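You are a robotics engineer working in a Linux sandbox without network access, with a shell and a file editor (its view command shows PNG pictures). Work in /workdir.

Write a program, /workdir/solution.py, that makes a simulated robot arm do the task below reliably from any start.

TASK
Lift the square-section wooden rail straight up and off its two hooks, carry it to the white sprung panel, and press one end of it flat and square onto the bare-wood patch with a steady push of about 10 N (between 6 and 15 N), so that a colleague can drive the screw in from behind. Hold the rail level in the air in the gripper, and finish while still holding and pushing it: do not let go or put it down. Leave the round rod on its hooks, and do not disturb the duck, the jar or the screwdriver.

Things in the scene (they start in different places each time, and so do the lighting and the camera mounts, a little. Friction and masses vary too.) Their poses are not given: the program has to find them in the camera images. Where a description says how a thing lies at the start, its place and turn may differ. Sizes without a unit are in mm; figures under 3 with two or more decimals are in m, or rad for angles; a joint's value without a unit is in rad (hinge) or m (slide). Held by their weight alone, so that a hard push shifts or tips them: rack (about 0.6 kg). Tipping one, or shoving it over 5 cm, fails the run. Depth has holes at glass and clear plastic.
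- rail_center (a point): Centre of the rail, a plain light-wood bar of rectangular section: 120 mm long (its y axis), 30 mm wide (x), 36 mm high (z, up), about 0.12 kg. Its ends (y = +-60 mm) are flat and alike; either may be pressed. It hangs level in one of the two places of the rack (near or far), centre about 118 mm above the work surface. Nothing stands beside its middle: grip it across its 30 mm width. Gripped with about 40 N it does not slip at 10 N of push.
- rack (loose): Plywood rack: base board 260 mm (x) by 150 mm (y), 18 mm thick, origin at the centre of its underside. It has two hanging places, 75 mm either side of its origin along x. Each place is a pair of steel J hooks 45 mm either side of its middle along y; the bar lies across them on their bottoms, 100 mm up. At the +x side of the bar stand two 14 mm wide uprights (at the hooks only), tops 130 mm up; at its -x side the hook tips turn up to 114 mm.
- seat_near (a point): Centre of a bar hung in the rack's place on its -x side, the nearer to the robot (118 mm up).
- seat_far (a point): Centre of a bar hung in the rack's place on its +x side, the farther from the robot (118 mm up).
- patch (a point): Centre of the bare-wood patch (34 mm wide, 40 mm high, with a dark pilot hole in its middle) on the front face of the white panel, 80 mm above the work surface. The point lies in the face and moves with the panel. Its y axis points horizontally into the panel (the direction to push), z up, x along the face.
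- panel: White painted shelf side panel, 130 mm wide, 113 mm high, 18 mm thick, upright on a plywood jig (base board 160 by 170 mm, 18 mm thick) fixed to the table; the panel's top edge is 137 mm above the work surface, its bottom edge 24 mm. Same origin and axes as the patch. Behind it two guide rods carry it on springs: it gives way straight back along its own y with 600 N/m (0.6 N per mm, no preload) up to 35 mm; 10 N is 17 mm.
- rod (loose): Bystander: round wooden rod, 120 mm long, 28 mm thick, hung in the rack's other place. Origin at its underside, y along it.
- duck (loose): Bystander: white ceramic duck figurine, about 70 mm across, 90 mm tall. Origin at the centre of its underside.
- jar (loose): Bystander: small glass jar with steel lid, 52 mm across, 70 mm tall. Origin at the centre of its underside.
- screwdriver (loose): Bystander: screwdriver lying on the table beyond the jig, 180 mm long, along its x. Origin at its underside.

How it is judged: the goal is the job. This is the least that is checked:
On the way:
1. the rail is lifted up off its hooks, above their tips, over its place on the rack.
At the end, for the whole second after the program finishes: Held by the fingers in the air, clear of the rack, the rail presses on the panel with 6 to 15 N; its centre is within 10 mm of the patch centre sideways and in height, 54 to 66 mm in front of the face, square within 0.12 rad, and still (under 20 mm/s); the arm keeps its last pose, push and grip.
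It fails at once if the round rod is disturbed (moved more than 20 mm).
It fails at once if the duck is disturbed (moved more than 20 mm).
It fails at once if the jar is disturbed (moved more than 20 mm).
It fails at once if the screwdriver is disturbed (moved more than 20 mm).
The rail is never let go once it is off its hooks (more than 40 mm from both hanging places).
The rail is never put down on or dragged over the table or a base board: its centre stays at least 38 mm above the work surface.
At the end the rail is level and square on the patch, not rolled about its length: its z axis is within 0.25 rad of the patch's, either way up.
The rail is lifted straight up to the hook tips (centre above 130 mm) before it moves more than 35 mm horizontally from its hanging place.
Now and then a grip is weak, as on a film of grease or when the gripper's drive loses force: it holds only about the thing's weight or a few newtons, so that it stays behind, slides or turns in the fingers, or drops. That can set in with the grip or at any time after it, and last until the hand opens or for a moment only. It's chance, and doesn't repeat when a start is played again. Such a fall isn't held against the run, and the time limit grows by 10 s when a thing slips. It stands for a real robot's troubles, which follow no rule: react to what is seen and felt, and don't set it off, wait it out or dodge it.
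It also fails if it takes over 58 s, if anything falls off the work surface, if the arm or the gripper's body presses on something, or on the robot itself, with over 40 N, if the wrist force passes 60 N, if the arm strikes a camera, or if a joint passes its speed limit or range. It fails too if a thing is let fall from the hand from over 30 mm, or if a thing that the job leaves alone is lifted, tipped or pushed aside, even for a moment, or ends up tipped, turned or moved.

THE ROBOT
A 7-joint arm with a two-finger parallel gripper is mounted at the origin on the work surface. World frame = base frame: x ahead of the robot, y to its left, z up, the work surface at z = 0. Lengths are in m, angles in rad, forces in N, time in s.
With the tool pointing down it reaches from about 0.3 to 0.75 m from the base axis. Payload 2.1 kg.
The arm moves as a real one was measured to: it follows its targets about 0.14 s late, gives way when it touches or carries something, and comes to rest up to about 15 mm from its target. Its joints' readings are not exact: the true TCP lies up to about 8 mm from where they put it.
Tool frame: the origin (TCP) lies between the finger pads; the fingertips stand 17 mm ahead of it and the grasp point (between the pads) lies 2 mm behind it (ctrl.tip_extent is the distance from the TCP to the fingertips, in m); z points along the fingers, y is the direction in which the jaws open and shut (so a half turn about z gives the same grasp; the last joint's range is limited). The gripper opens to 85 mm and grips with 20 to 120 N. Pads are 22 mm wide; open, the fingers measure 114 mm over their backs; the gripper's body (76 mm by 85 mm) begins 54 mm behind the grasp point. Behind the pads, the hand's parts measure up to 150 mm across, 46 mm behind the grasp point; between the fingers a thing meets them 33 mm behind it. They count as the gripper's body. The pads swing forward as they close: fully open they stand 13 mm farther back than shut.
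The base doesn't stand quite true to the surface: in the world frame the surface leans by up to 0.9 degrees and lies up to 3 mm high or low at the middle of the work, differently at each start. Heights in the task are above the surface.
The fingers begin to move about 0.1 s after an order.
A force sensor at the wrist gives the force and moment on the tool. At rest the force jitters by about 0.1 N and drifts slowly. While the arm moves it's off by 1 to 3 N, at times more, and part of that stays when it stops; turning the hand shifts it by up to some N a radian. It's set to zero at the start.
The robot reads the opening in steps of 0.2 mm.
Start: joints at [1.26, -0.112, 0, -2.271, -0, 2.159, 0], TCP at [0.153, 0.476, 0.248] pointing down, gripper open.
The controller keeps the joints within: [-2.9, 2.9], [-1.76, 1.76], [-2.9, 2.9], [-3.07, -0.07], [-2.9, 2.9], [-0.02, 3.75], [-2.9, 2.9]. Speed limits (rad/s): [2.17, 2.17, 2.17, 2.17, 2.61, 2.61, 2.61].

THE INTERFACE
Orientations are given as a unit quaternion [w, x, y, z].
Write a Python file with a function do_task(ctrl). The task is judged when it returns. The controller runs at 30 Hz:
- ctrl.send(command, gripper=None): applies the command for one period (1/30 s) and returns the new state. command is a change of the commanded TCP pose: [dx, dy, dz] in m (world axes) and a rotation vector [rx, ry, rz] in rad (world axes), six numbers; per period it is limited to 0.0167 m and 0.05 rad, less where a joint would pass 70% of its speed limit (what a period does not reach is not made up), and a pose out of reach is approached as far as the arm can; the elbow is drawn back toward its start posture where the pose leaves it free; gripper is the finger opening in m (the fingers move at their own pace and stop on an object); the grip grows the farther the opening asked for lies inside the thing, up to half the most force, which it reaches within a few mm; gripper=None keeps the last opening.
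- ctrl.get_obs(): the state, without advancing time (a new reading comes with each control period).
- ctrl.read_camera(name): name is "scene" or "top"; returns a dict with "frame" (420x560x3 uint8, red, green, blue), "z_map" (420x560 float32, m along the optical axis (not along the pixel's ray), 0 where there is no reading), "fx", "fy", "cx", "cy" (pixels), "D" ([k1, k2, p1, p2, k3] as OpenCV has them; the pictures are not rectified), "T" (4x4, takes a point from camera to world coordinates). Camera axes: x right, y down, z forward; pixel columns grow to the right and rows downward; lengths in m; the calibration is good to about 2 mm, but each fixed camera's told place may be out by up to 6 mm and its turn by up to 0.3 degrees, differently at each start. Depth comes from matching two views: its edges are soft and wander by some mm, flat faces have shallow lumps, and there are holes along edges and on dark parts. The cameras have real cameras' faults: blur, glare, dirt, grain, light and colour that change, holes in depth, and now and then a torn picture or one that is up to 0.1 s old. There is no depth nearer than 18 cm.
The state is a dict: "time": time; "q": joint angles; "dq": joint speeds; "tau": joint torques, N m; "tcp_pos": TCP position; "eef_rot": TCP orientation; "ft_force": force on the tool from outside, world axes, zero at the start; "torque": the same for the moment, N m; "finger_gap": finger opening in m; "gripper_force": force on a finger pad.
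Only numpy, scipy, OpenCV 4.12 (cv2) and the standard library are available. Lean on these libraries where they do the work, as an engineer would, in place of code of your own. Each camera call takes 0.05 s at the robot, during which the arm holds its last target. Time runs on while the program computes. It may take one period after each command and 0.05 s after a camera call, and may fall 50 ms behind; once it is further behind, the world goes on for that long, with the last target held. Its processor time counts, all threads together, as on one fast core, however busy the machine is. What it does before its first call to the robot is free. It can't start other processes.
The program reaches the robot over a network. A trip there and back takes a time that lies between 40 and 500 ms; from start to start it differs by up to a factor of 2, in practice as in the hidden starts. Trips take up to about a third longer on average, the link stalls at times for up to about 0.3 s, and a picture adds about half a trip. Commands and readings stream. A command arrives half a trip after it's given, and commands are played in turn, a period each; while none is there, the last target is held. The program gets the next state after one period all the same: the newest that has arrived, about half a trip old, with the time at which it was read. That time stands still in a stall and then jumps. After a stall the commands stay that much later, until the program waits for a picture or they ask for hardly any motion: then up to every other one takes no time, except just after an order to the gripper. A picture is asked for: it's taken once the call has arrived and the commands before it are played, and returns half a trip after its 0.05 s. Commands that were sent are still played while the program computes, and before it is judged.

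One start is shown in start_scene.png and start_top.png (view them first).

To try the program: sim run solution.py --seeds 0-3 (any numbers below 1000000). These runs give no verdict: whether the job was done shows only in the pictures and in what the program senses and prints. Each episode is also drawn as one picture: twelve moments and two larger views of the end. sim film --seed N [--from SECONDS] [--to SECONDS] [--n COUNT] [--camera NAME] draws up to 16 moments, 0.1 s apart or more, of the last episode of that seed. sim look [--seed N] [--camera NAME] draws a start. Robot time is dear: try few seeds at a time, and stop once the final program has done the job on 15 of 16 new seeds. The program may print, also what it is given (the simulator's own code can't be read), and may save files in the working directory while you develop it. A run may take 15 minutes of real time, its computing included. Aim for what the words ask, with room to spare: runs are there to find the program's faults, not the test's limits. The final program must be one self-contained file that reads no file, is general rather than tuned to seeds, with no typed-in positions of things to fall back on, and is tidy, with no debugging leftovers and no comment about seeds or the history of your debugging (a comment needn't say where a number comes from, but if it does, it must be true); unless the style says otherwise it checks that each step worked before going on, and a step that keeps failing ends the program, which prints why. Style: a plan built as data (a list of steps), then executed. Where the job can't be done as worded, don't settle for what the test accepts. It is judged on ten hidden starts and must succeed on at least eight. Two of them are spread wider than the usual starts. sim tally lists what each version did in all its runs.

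View /workdir/start_scene.png

View /workdir/start_top.png

```bash
cd /workdir; ls -la; sim --help; sim run --help; sim look --help; sim film --help; nproc; python3 -c "import matplotlib; print(1)"
```

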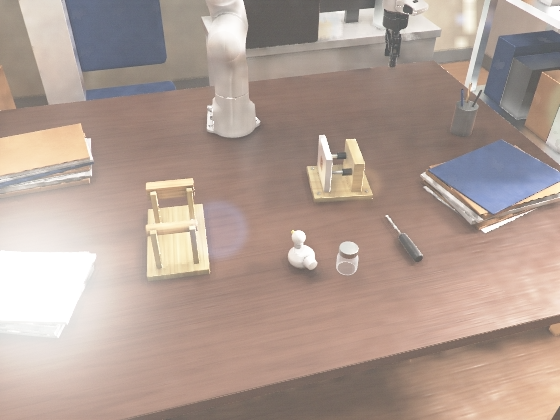

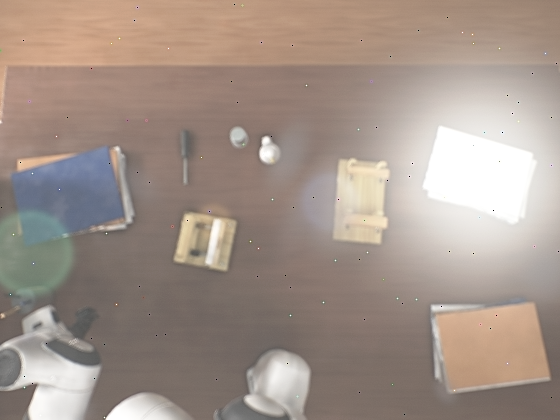

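```text
total 532
drwxr-xr-x  3 agent agent   4096 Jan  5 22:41 .
drwxr-xr-x 23 root  root    4096 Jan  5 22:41 ..
drwxr-xr-x  2 agent agent   4096 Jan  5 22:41 pics
-rw-r--r--  1 agent agent 280609 Jan  1  1970 start_scene.png
-rw-r--r--  1 agent agent 246609 Jan  1  1970 start_top.png
usage: sim [-h] {run,look,film,tally} ...

positional arguments:
  {run,look,film,tally}

options:
  -h, --help            show this help message and exit
usage: sim run [-h] [--seeds SEEDS] [--film] program

positional arguments:
  program

options:
  -h, --help     show this help message and exit
  --seeds SEEDS
  --film
usage: sim look [-h] [--seed SEED] [--camera CAMERA]

options:
  -h, --help       show this help message and exit
  --seed SEED
  --camera CAMERA
usage: sim film [-h] [--seed SEED] [--from START] [--to STOP] [--n N]
                [--camera CAMERA]

options:
  -h, --help       show this help message and exit
  --seed SEED
  --from START
  --to STOP
  --n N
  --camera CAMERA
4
Traceback (most recent call last):
  File "<string>", line 1, in <module>
    import matplotlib; print(1)
    ^^^^^^^^^^^^^^^^^
ModuleNotFoundError: No module named 'matplotlib'
```

```bash
cd /workdir; mkdir -p data; cat > cap.py <<'E'
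import numpy as np, pickle, time, os
def do_task(ctrl):
    o=ctrl.get_obs(); d={'obs':o,'scene':[],'top':[]}
    for i in range(4):
        for c in ('scene','top'):
            d[c].append(ctrl.read_camera(c))
    print(o, ctrl.get_obs()['time'], ctrl.tip_extent, [a for a in dir(ctrl) if a[0]!='_'])
    for c in ('scene','top'):
        print({k:v for k,v in d[c][0].items() if k not in('frame','z_map')})
    n='data/c_%d.pkl'%time.time_ns(); print(n)
    pickle.dump(d,open(n,'wb'))
E
sim run cap.py --seeds 0-1; ls data pics
```

```text
seed 0: ran (2.26 s)
  peaks (forces smoothed over 0.04 s; joint_speed as a share of its limit): {'wrist_N': 0.03, 'joint_speed': 0.0}
  printed:
    {'time': 0.0, 'q': array([ 1.25999826e+00, -1.11823392e-01,  3.50563121e-06, -2.27166336e+00,
           -3.74998457e-07,  2.15909549e+00,  3.46319558e-06]), 'dq': array([-9.42819793e-04, -5.09024880e-04, -8.22974035e-04,  1.50478022e-04,
            7.43186201e-04,  1.39820224e-03, -6.15261654e-05]), 'tau': array([ -0.07688475, -26.37442432,  -0.21086338,  22.59727515,
             0.57736253,   2.49864137,  -0.06510367]), 'tcp_pos': array([0.15279934, 0.475708  , 0.24802622]), 'eef_rot': array([ 2.19584836e-04,  8.08027897e-01,  5.89144107e-01, -3.00568035e-04]), 'ft_force': array([0., 0., 0.]), 'torque': array([-0.00172556, -0.00111616, -0.00259552]), 'gripper_force': 0.0, 'finger_gap': 0.085405} 0.9417 0.017 ['MotionError', 'get_obs', 'read_camera', 'send', 'tip_extent']
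    {'fx': 539.5833333333334, 'fy': 539.5833333333334, 'cx': 279.5, 'cy': 209.5, 'D': array([0., 0., 0., 0., 0.]), 'T': array([[ 0.28478084,  0.60954202, -0.73983674,  1.57699976],
           [ 0.95850764, -0.17078937,  0.22824132, -0.31422717],
           [ 0.01276642, -0.77413792, -0.63288822,  0.95780323],
           [ 0.        ,  0.        ,  0.        ,  1.        ]])}
    {'fx': 429.1875, 'fy': 429.1875, 'cx': 276.805, 'cy': 189.98749999999998, 'D': array([-0.,  0.,  0.,  0.,  0.]), 'T': array([[-0.00729547, -0.98268548,  0.18513788,  0.34234229],
           [-0.99994878,  0.00846797,  0.00554323, -0.02664045],
           [-0.007015  , -0.18508795, -0.98269692,  1.35932016],
           [ 0.        ,  0.        ,  0.        ,  1.        ]])}
    data/c_1799214705330845530.pkl
seed 1: ran (2.29 s)
  peaks (forces smoothed over 0.04 s; joint_speed as a share of its limit): {'wrist_N': 0.03, 'joint_speed': 0.0}
  printed:
    {'time': 0.0, 'q': array([ 1.26000038e+00, -1.11824762e-01,  4.53498092e-07, -2.27166880e+00,
            5.15127219e-07,  2.15909611e+00, -8.44583044e-07]), 'dq': array([-0.00076573, -0.00037258,  0.0009516 ,  0.00070624,  0.0005495 ,
            0.00053229,  0.00045278]), 'tau': array([ -0.32358713, -26.04938886,  -0.47629038,  22.70831701,
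             0.58575984,   2.52675449,  -0.06414713]), 'tcp_pos': array([0.15279901, 0.47570606, 0.24802449]), 'eef_rot': array([ 2.20167147e-04,  8.08027044e-01,  5.89145276e-01, -3.02285676e-04]), 'ft_force': array([0., 0., 0.]), 'torque': array([ 0.00256128, -0.0058601 ,  0.00173377]), 'gripper_force': 0.0, 'finger_gap': 0.085405} 0.9667 0.017 ['MotionError', 'get_obs', 'read_camera', 'send', 'tip_extent']
    {'fx': 539.5833333333334, 'fy': 539.5833333333334, 'cx': 279.5, 'cy': 209.5, 'D': array([0., 0., 0., 0., 0.]), 'T': array([[ 0.30727557,  0.58028582, -0.75422151,  1.59087648],
           [ 0.95161409, -0.18444532,  0.24578556, -0.3268828 ],
           [ 0.00351325, -0.79325172, -0.60888371,  0.90709657],
           [ 0.        ,  0.        ,  0.        ,  1.        ]])}
    {'fx': 429.1875, 'fy': 429.1875, 'cx': 276.805, 'cy': 189.98749999999998, 'D': array([-0.,  0.,  0.,  0.,  0.]), 'T': array([[-1.98734906e-02, -9.83402282e-01,  1.80346875e-01,
             3.41620920e-01],
           [-9.99794432e-01,  2.02721393e-02,  3.67418700e-04,
            -3.58470328e-03],
           [-4.01733735e-03, -1.80302500e-01, -9.83603004e-01,
             1.38060580e+00],
           [ 0.00000000e+00,  0.00000000e+00,  0.00000000e+00,
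             1.00000000e+00]])}
    data/c_1799214705415006955.pkl
2 run
data:
c_1799214705330845530.pkl
c_1799214705415006955.pkl

pics:
```

```bash
cd /workdir; mv data/c_1799214705330845530.pkl data/s0.pkl; mv data/c_*.pkl data/s1.pkl
sed -i '/print(o,/d;/print({k/d;/^    for c in/d' cap.py
sim run cap.py --seeds 2-13 > o.txt; awk '/^seed/{s=$2;sub(":","",s)} /data\/c_/{print "mv",$1,"data/s" s ".pkl"}' o.txt | sh; ls data pics
cat > v.py <<'E'
import pickle,cv2,numpy as np
for c in('scene','top'):
    ims=[pickle.load(open(f'data/s{s}.pkl','rb'))[c][0]['frame'][:,:,::-1] for s in range(12)]
    cv2.imwrite(f'all_{c}.png',np.vstack([np.hstack(ims[i:i+3]) for i in range(0,12,3)]))
E
python3 v.py
```

View /workdir/all_scene.png

View /workdir/all_top.png

```text
data:
s0.pkl
s1.pkl
s10.pkl
s11.pkl
s12.pkl
s13.pkl
s2.pkl
s3.pkl
s4.pkl
s5.pkl
s6.pkl
s7.pkl
s8.pkl
s9.pkl

pics:
```

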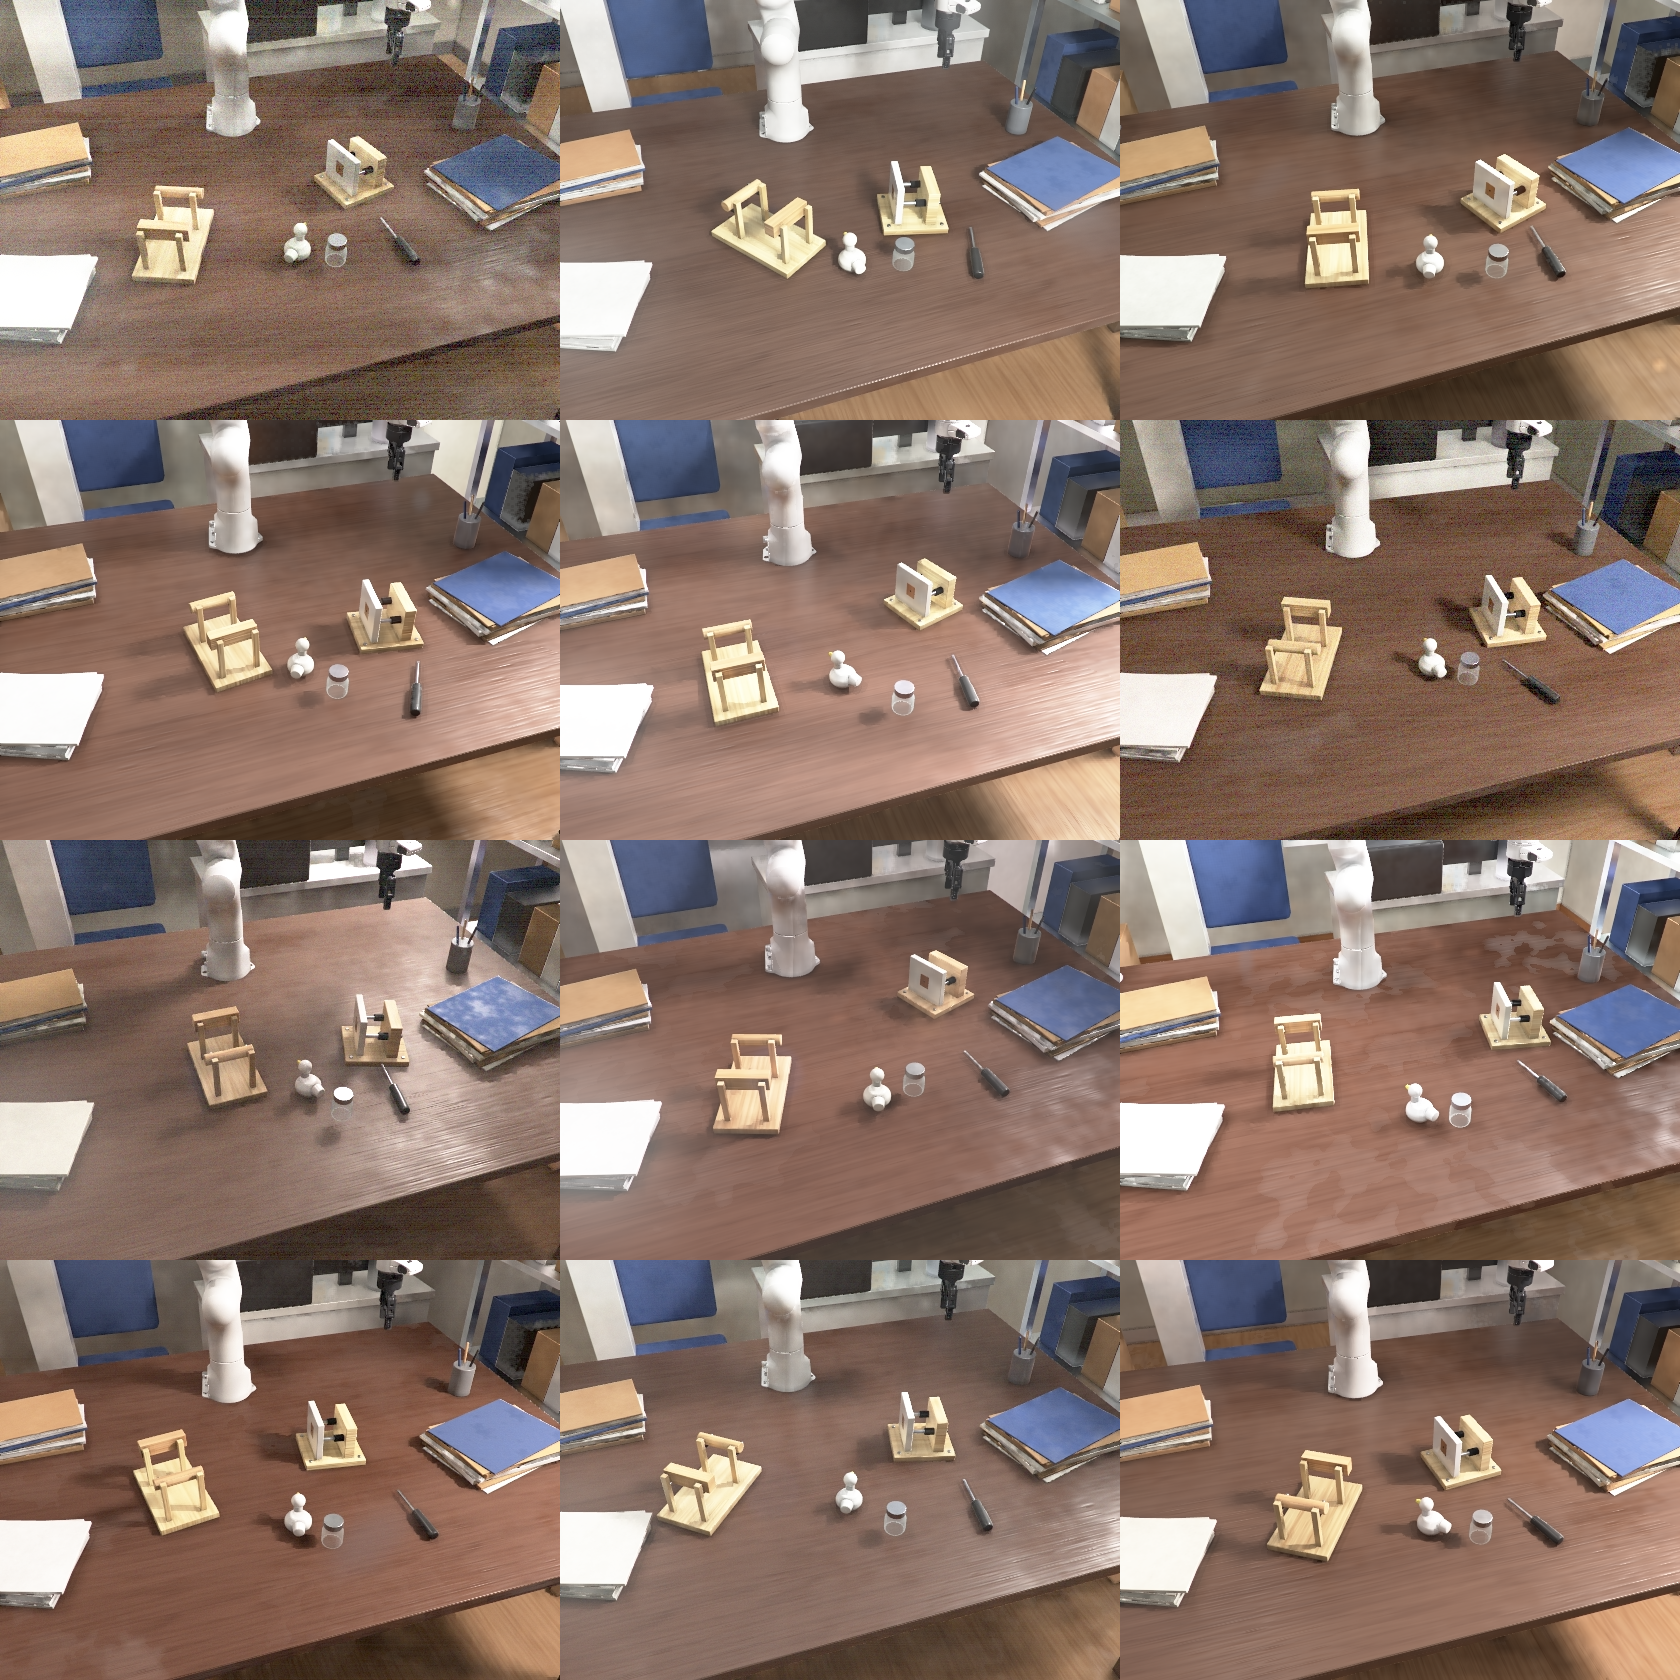

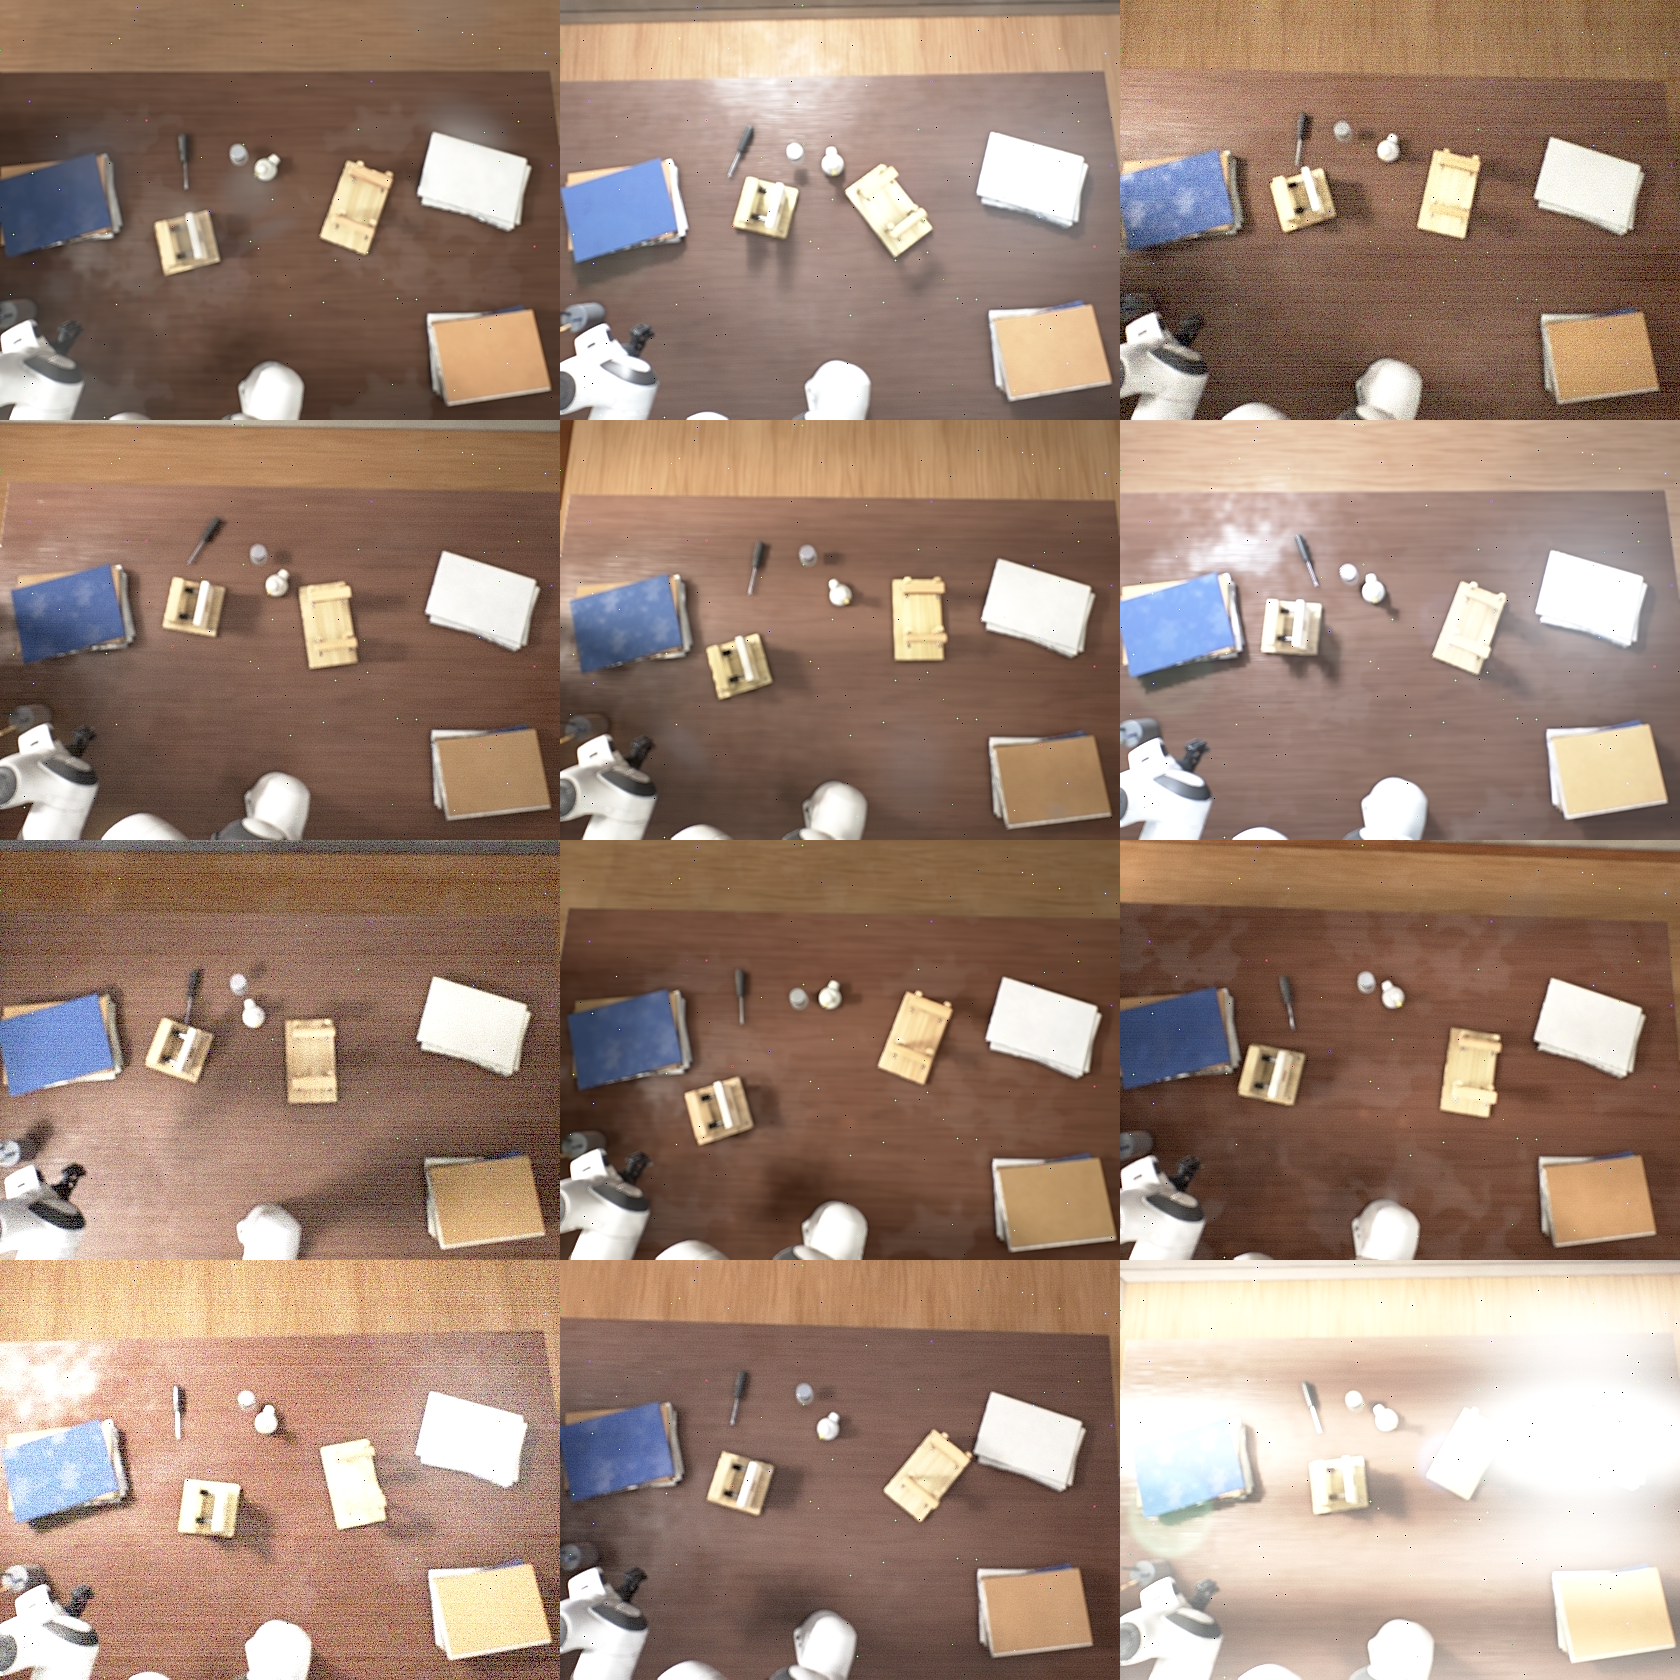

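```bash
cd /workdir; cat > v.py <<'E'
import pickle,cv2,numpy as np,warnings
warnings.simplefilter('ignore')
def cloud(c,z):
    v,u=np.mgrid[:420,:560]
    P=np.dstack([(u-c['cx'])/c['fx']*z,(v-c['cy'])/c['fy']*z,z])
    return P@c['T'][:3,:3].T+c['T'][:3,3]
rows=[]
for s in range(14):
  d=pickle.load(open(f'data/s{s}.pkl','rb'))
  for n in('scene','top'):
    c=d[n][0]; Z=np.array([k['z_map'] for k in d[n]]);Z[Z==0]=np.nan
    P=cloud(c,np.nanmedian(Z,0))
    m=(P[...,0]>.2)&(P[...,0]<.9)&(abs(P[...,1])<.45)&(abs(P[...,2])<.03)
    Q=P[m];A=np.c_[Q[:,0]-.55,Q[:,1],np.ones(len(Q))];k=np.ones(len(Q),bool)
    for i in range(5):
        w=np.linalg.lstsq(A[k],Q[k,2],rcond=None)[0];r=Q[:,2]-A@w;k=abs(r)<2.5*r[k].std()
    print(s,n,(w*1000).round(1),'sd',(r[k].std()*1e3).round(2),'temporal',(np.nanmedian(np.nanstd(Z,0)[m])*1e3).round(2),c['D'],c['fx'])
    if s in(0,1,11):
        sl=np.s_[110:300,120:420] if n=='scene' else np.s_[110:300,130:430]
        out=[c['frame'][sl][...,::-1]]
        for PP in (cloud(c,Z[0]),P):
            h=cv2.applyColorMap(np.uint8(np.clip(np.nan_to_num(PP[...,2]+.01)/.16,0,1)*255),cv2.COLORMAP_TURBO);h[np.isnan(PP[...,2])]=0
            out.append(h[sl])
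        rows.append(np.hstack(out))
cv2.imwrite('d.png',cv2.resize(np.vstack(rows),None,fx=2,fy=2,interpolation=0))
E
python3 v.py
```

View /workdir/d.png

```text
0 scene [-2.8 12.1 12.3] sd 2.26 temporal 2.77 [0. 0. 0. 0. 0.] 539.5833333333334
0 top [-0.2  9.9  0.9] sd 2.66 temporal 3.0 [-0.  0.  0.  0.  0.] 429.1875
1 scene [-12.8   2.7  -3.7] sd 2.29 temporal 2.77 [0. 0. 0. 0. 0.] 539.5833333333334
1 top [-14.3   4.8   1.3] sd 2.79 temporal 3.07 [-0.  0.  0.  0.  0.] 429.1875
2 scene [ 2.9 15.5  1.4] sd 2.32 temporal 2.82 [0. 0. 0. 0. 0.] 539.5833333333334
2 top [ 5.1 10.6  1.3] sd 2.77 temporal 3.05 [-0.  0.  0.  0.  0.] 429.1875
3 scene [16.6  3.4 -7. ] sd 2.36 temporal 2.89 [0. 0. 0. 0. 0.] 539.5833333333334
3 top [14.5  1.9 -4. ] sd 2.75 temporal 3.1 [-0.  0.  0.  0.  0.] 429.1875
4 scene [-12.   -0.2   6.2] sd 2.31 temporal 2.8 [0. 0. 0. 0. 0.] 539.5833333333334
4 top [-11.   -2.5   5.3] sd 2.76 temporal 3.06 [-0.  0.  0.  0.  0.] 429.1875
5 scene [-3.5 12.1 -2.3] sd 2.21 temporal 2.81 [0. 0. 0. 0. 0.] 539.5833333333334
5 top [-0.5 13.   1.6] sd 2.7 temporal 3.01 [-0.  0.  0.  0.  0.] 429.1875
6 scene [-9.7  3.9  2.3] sd 2.21 temporal 2.82 [0. 0. 0. 0. 0.] 539.5833333333334
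6 top [-10.3  -1.7   2.7] sd 2.62 temporal 3.04 [-0.  0.  0.  0.  0.] 429.1875
7 scene [ 4.4 12.3  4.4] sd 2.25 temporal 2.77 [0. 0. 0. 0. 0.] 539.5833333333334
7 top [10.9 11.2  2.3] sd 2.66 temporal 3.0 [-0.  0.  0.  0.  0.] 429.1875
8 scene [-1.9 -3.9 -9.3] sd 2.32 temporal 2.91 [0. 0. 0. 0. 0.] 539.5833333333334
8 top [-5.4 -1.3  5.7] sd 2.7 temporal 3.02 [-0.  0.  0.  0.  0.] 429.1875
9 scene [-8.8 -1.5 -3.5] sd 2.28 temporal 2.81 [0. 0. 0. 0. 0.] 539.5833333333334
9 top [-10.3  -6.   -2.1] sd 2.71 temporal 3.07 [-0.  0.  0.  0.  0.] 429.1875
10 scene [-8.   8.   3.9] sd 2.16 temporal 2.8 [0. 0. 0. 0. 0.] 539.5833333333334
10 top [-12.    9.2   7.5] sd 2.67 temporal 3.06 [-0.  0.  0.  0.  0.] 429.1875
11 scene [ 2.  -5.3 -0.8] sd 2.36 temporal 2.76 [0. 0. 0. 0. 0.] 539.5833333333334
11 top [ 2.  -5.7 -6.4] sd 2.83 temporal 3.1 [-0.  0.  0.  0.  0.] 429.1875
12 scene [13.4 -9.5 -8. ] sd 2.47 temporal 2.87 [0. 0. 0. 0. 0.] 539.5833333333334
12 top [11.6 -3.6  2.2] sd 2.75 temporal 3.02 [-0.  0.  0.  0.  0.] 429.1875
13 scene [-5.5  2.8 -2.5] sd 2.31 temporal 2.9 [0. 0. 0. 0. 0.] 539.5833333333334
13 top [-5.1  3.6  8.5] sd 2.69 temporal 3.06 [-0.  0.  0.  0.  0.] 429.1875
```

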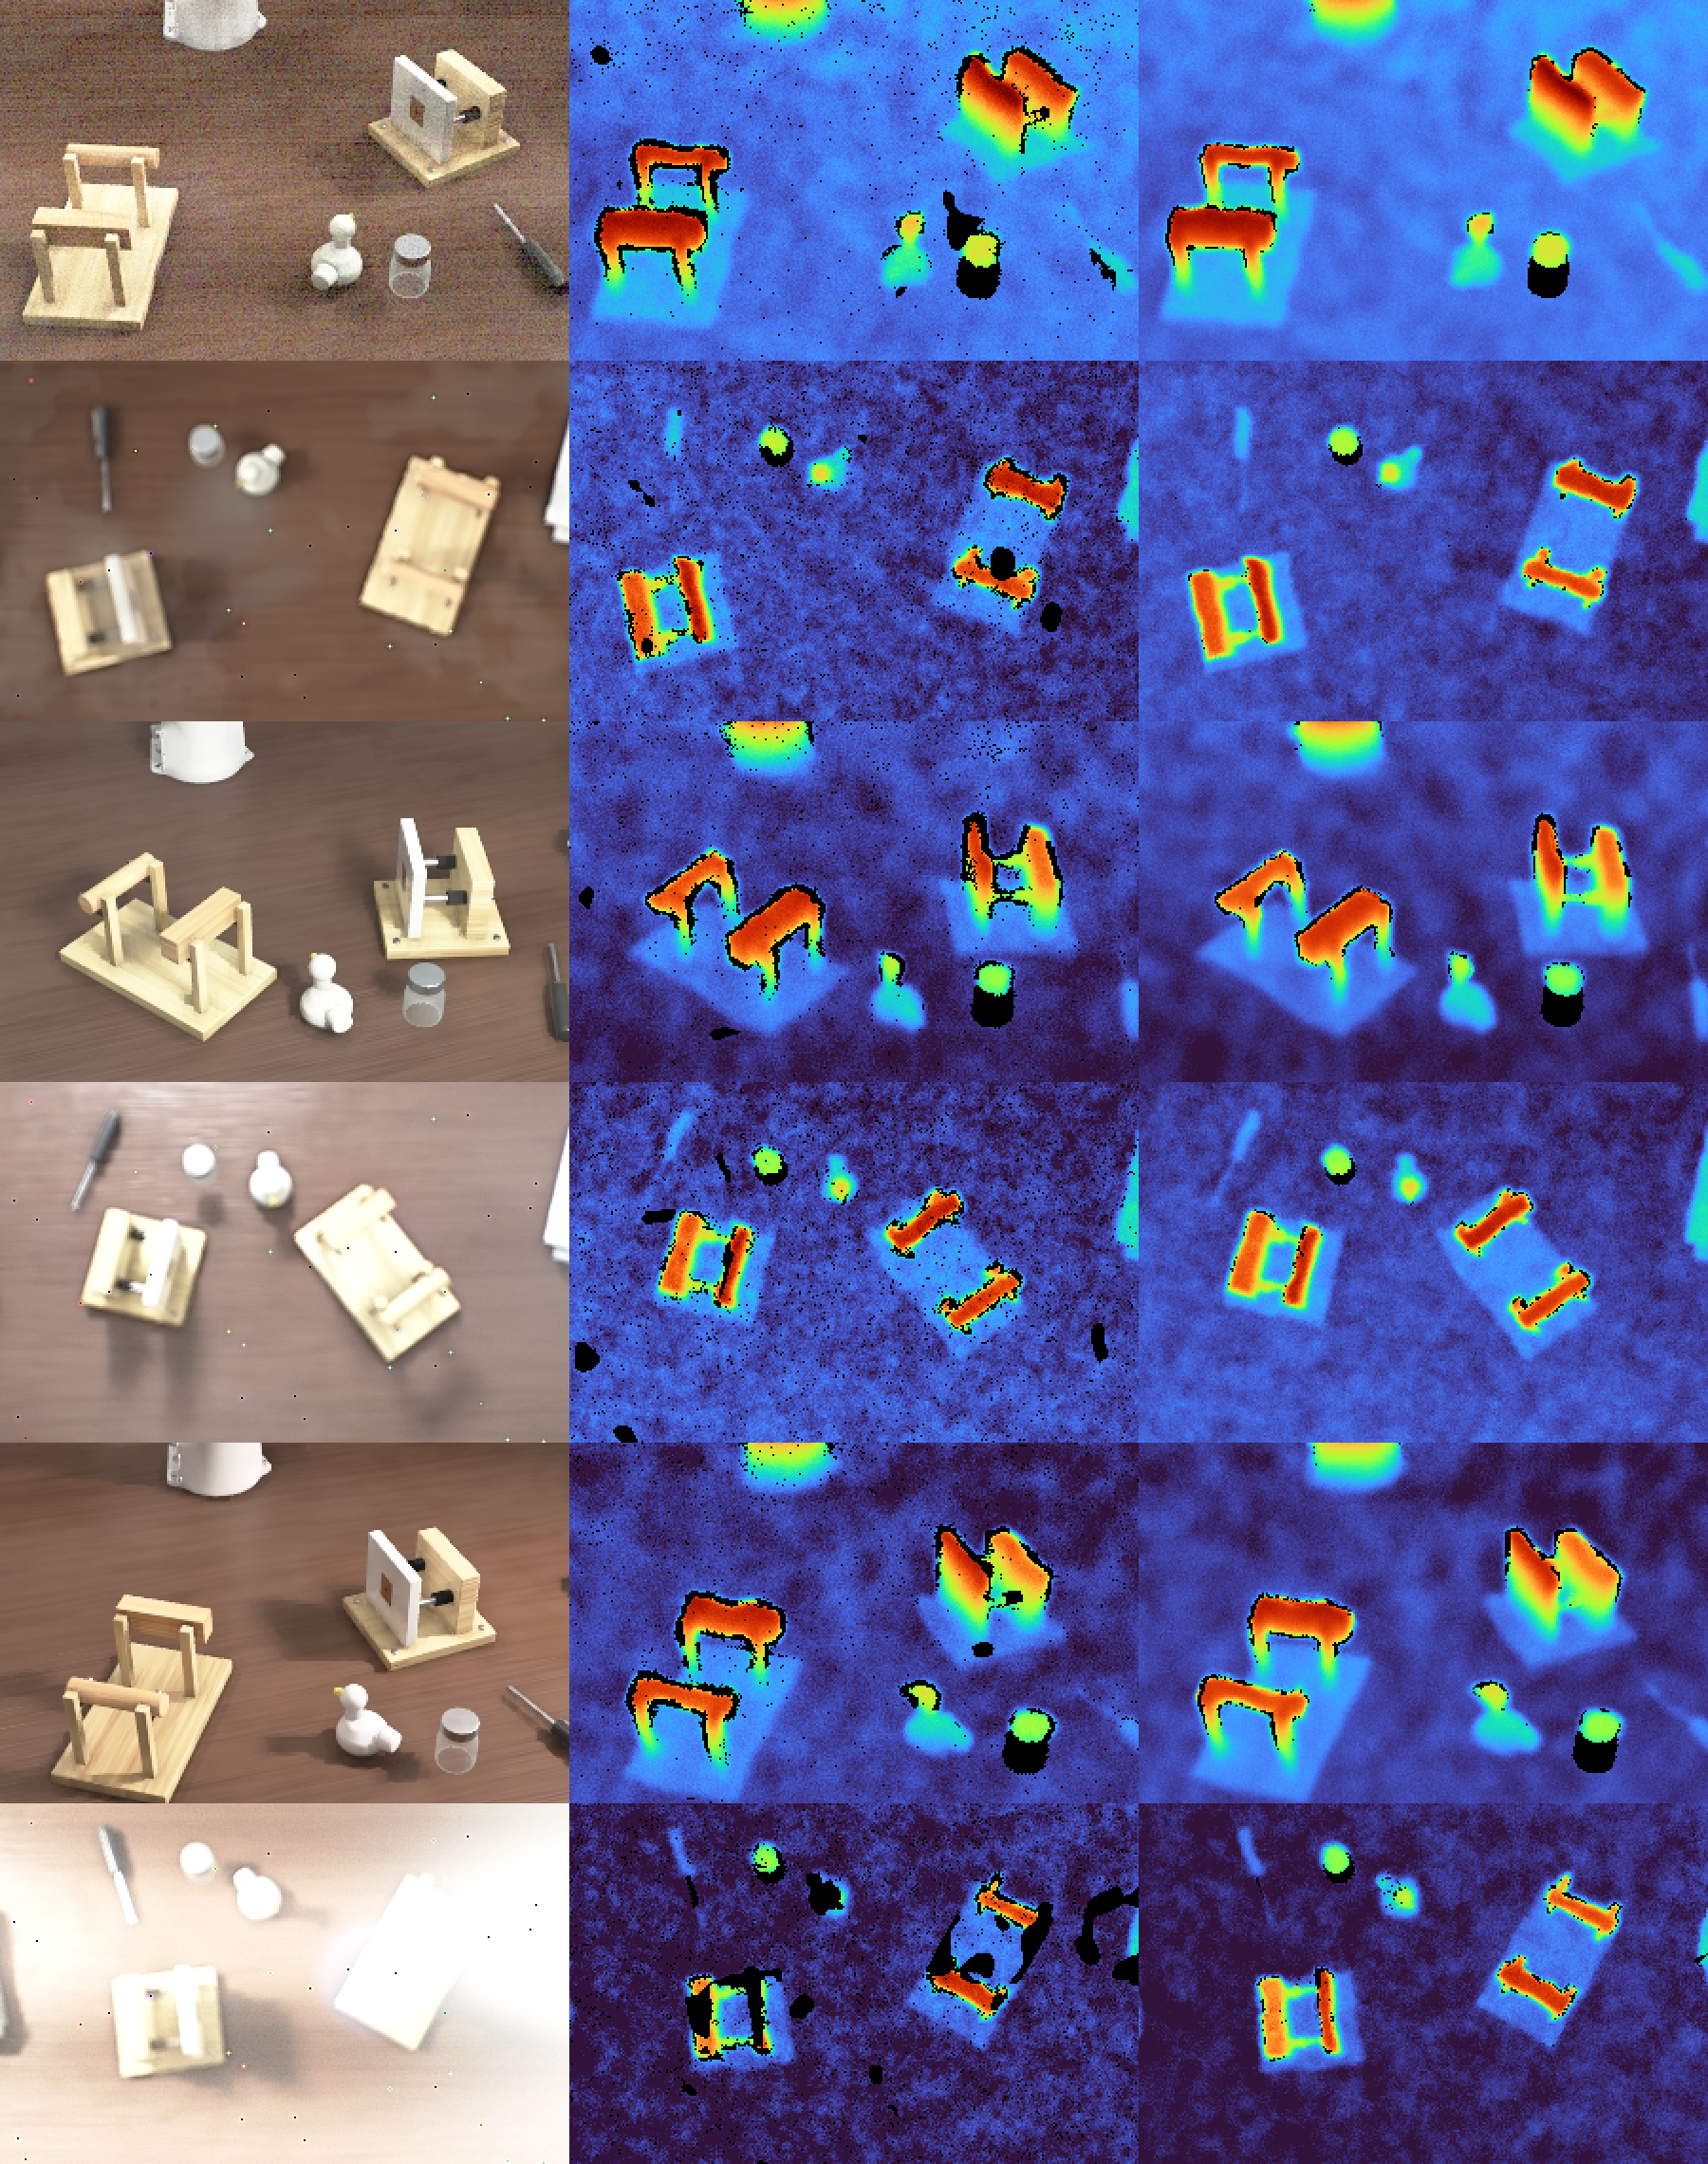

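```bash
cd /workdir; cat > p0.py <<'E'
import pickle,cv2,numpy as np,warnings,time
from scipy.spatial.transform import Rotation as Rot
warnings.simplefilter('ignore')
def cloud(c,z):
    v,u=np.mgrid[:420,:560]
    P=np.dstack([(u-c['cx'])/c['fx']*z,(v-c['cy'])/c['fy']*z,z])
    return P@c['T'][:3,:3].T+c['T'][:3,3]
def lev(fr):
    Z=np.array([k['z_map'] for k in fr]);Z[Z==0]=np.nan
    P=cloud(fr[0],np.nanmedian(Z,0))
    m=(P[...,0]>.2)&(P[...,0]<.9)&(abs(P[...,1])<.45)&(abs(P[...,2])<.03)
    Q=P[m];A=np.c_[Q[:,0]-.55,Q[:,1],np.ones(len(Q))];k=np.ones(len(Q),bool)
    for i in range(5):
        w=np.linalg.lstsq(A[k],Q[k,2],rcond=None)[0];r=Q[:,2]-A@w;k=abs(r)<2.5*r[k].std()
    P[...,2]-=(P[...,0]-.55)*w[0]+P[...,1]*w[1]+w[2]
    return P[np.isfinite(P[...,2])]
G=.004
def hm(P):
    i=np.round((P[:,0]-.1)/G).astype(int);j=np.round((P[:,1]+.6)/G).astype(int)
    k=(i>=0)&(i<210)&(j>=0)&(j<300);H=np.zeros((210,300),np.float32)
    np.maximum.at(H,(i[k],j[k]),P[k,2]);return H
RACK=[(0,0,.13,.075,.018),(-.075,0,.015,.06,.13),(.075,0,.015,.06,.13)]
JIG=[(0,.04,.08,.085,.018),(0,.009,.065,.009,.137),(0,.09,.065,.015,.12)]
def match(H,M,ang):
    g=np.arange(-40,41)*G;X,Y=np.meshgrid(g,g,indexing='ij');b=[]
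    for a in ang:
        x=np.cos(a)*X+np.sin(a)*Y;y=-np.sin(a)*X+np.cos(a)*Y;T=np.zeros(X.shape,np.float32)
        for cx,cy,hx,hy,h in M:T[(abs(x-cx)<hx+.002)&(abs(y-cy)<hy+.002)]=h
        _,s,_,l=cv2.minMaxLoc(cv2.matchTemplate(H,T,cv2.TM_CCOEFF_NORMED));b.append((s,.1+(l[1]+40)*G,-.6+(l[0]+40)*G,a))
    return max(b)
acc=np.zeros((4,300,300));crops=[]
for s in range(14):
    d=pickle.load(open(f'data/s{s}.pkl','rb'));P=lev(d['top']);H=hm(P)
    H=cv2.morphologyEx(H,cv2.MORPH_CLOSE,np.ones((2,2)))
    r=match(H,RACK,np.radians(np.arange(-90,90,2)));j=match(H,JIG,np.radians(np.arange(-180,180,2)))
    print(s,np.round(r,3),np.round(j,3))
    c=d['scene'][0];im=np.mean([k['frame'] for k in d['scene']],0).astype(np.uint8)[...,::-1]
    if s<6:
      for o in(r,j):
        p=np.linalg.inv(c['T'])@[o[1],o[2]+(.03 if o is j else 0),.06,1];u=int(p[0]/p[2]*c['fx']+c['cx']);v=int(p[1]/p[2]*c['fy']+c['cy'])
        crops.append(cv2.resize(im[v-55:v+55,u-55:u+55],None,fx=4,fy=4,interpolation=cv2.INTER_CUBIC))
cv2.imwrite('d.png',np.vstack([np.hstack(crops[i:i+4]) for i in(0,4,8)]))
E
python3 p0.py
```

View /workdir/d.png

```text
0 [ 0.872  0.548 -0.268 -0.384] [0.875 0.452 0.216 0.244]
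1 [ 0.892  0.536 -0.164  0.593] [ 0.848  0.532  0.18  -0.279]
2 [ 0.883  0.6   -0.188 -0.244] [0.864 0.588 0.236 0.349]
3 [ 0.878  0.54  -0.16   0.14 ] [ 0.873  0.576  0.228 -0.14 ]
4 [ 0.899  0.576 -0.26   0.035] [0.882 0.436 0.264 0.314]
5 [ 0.879  0.536 -0.248 -0.384] [ 0.822  0.532  0.272 -0.07 ]
6 [ 0.882  0.512 -0.128  0.035] [ 0.855  0.52   0.244 -0.314]
7 [ 0.876  0.584 -0.24  -0.384] [0.636 0.38  0.324 0.454]
8 [ 0.898  0.472 -0.26  -0.14 ] [ 0.868  0.436  0.316 -0.175]
9 [ 0.879  0.496 -0.248  0.14 ] [ 0.855  0.42   0.16  -0.105]
10 [ 0.857  0.504 -0.316 -0.628] [ 0.868  0.448  0.236 -0.244]
11 [ 0.857  0.588 -0.216 -0.559] [0.857 0.488 0.144 0.07 ]
12 [ 0.884  0.432 -0.248 -0.175] [ 0.621  0.596 -0.276  1.396]
13 [ 0.882  0.572 -0.272 -0.105] [0.885 0.436 0.164 0.035]
```

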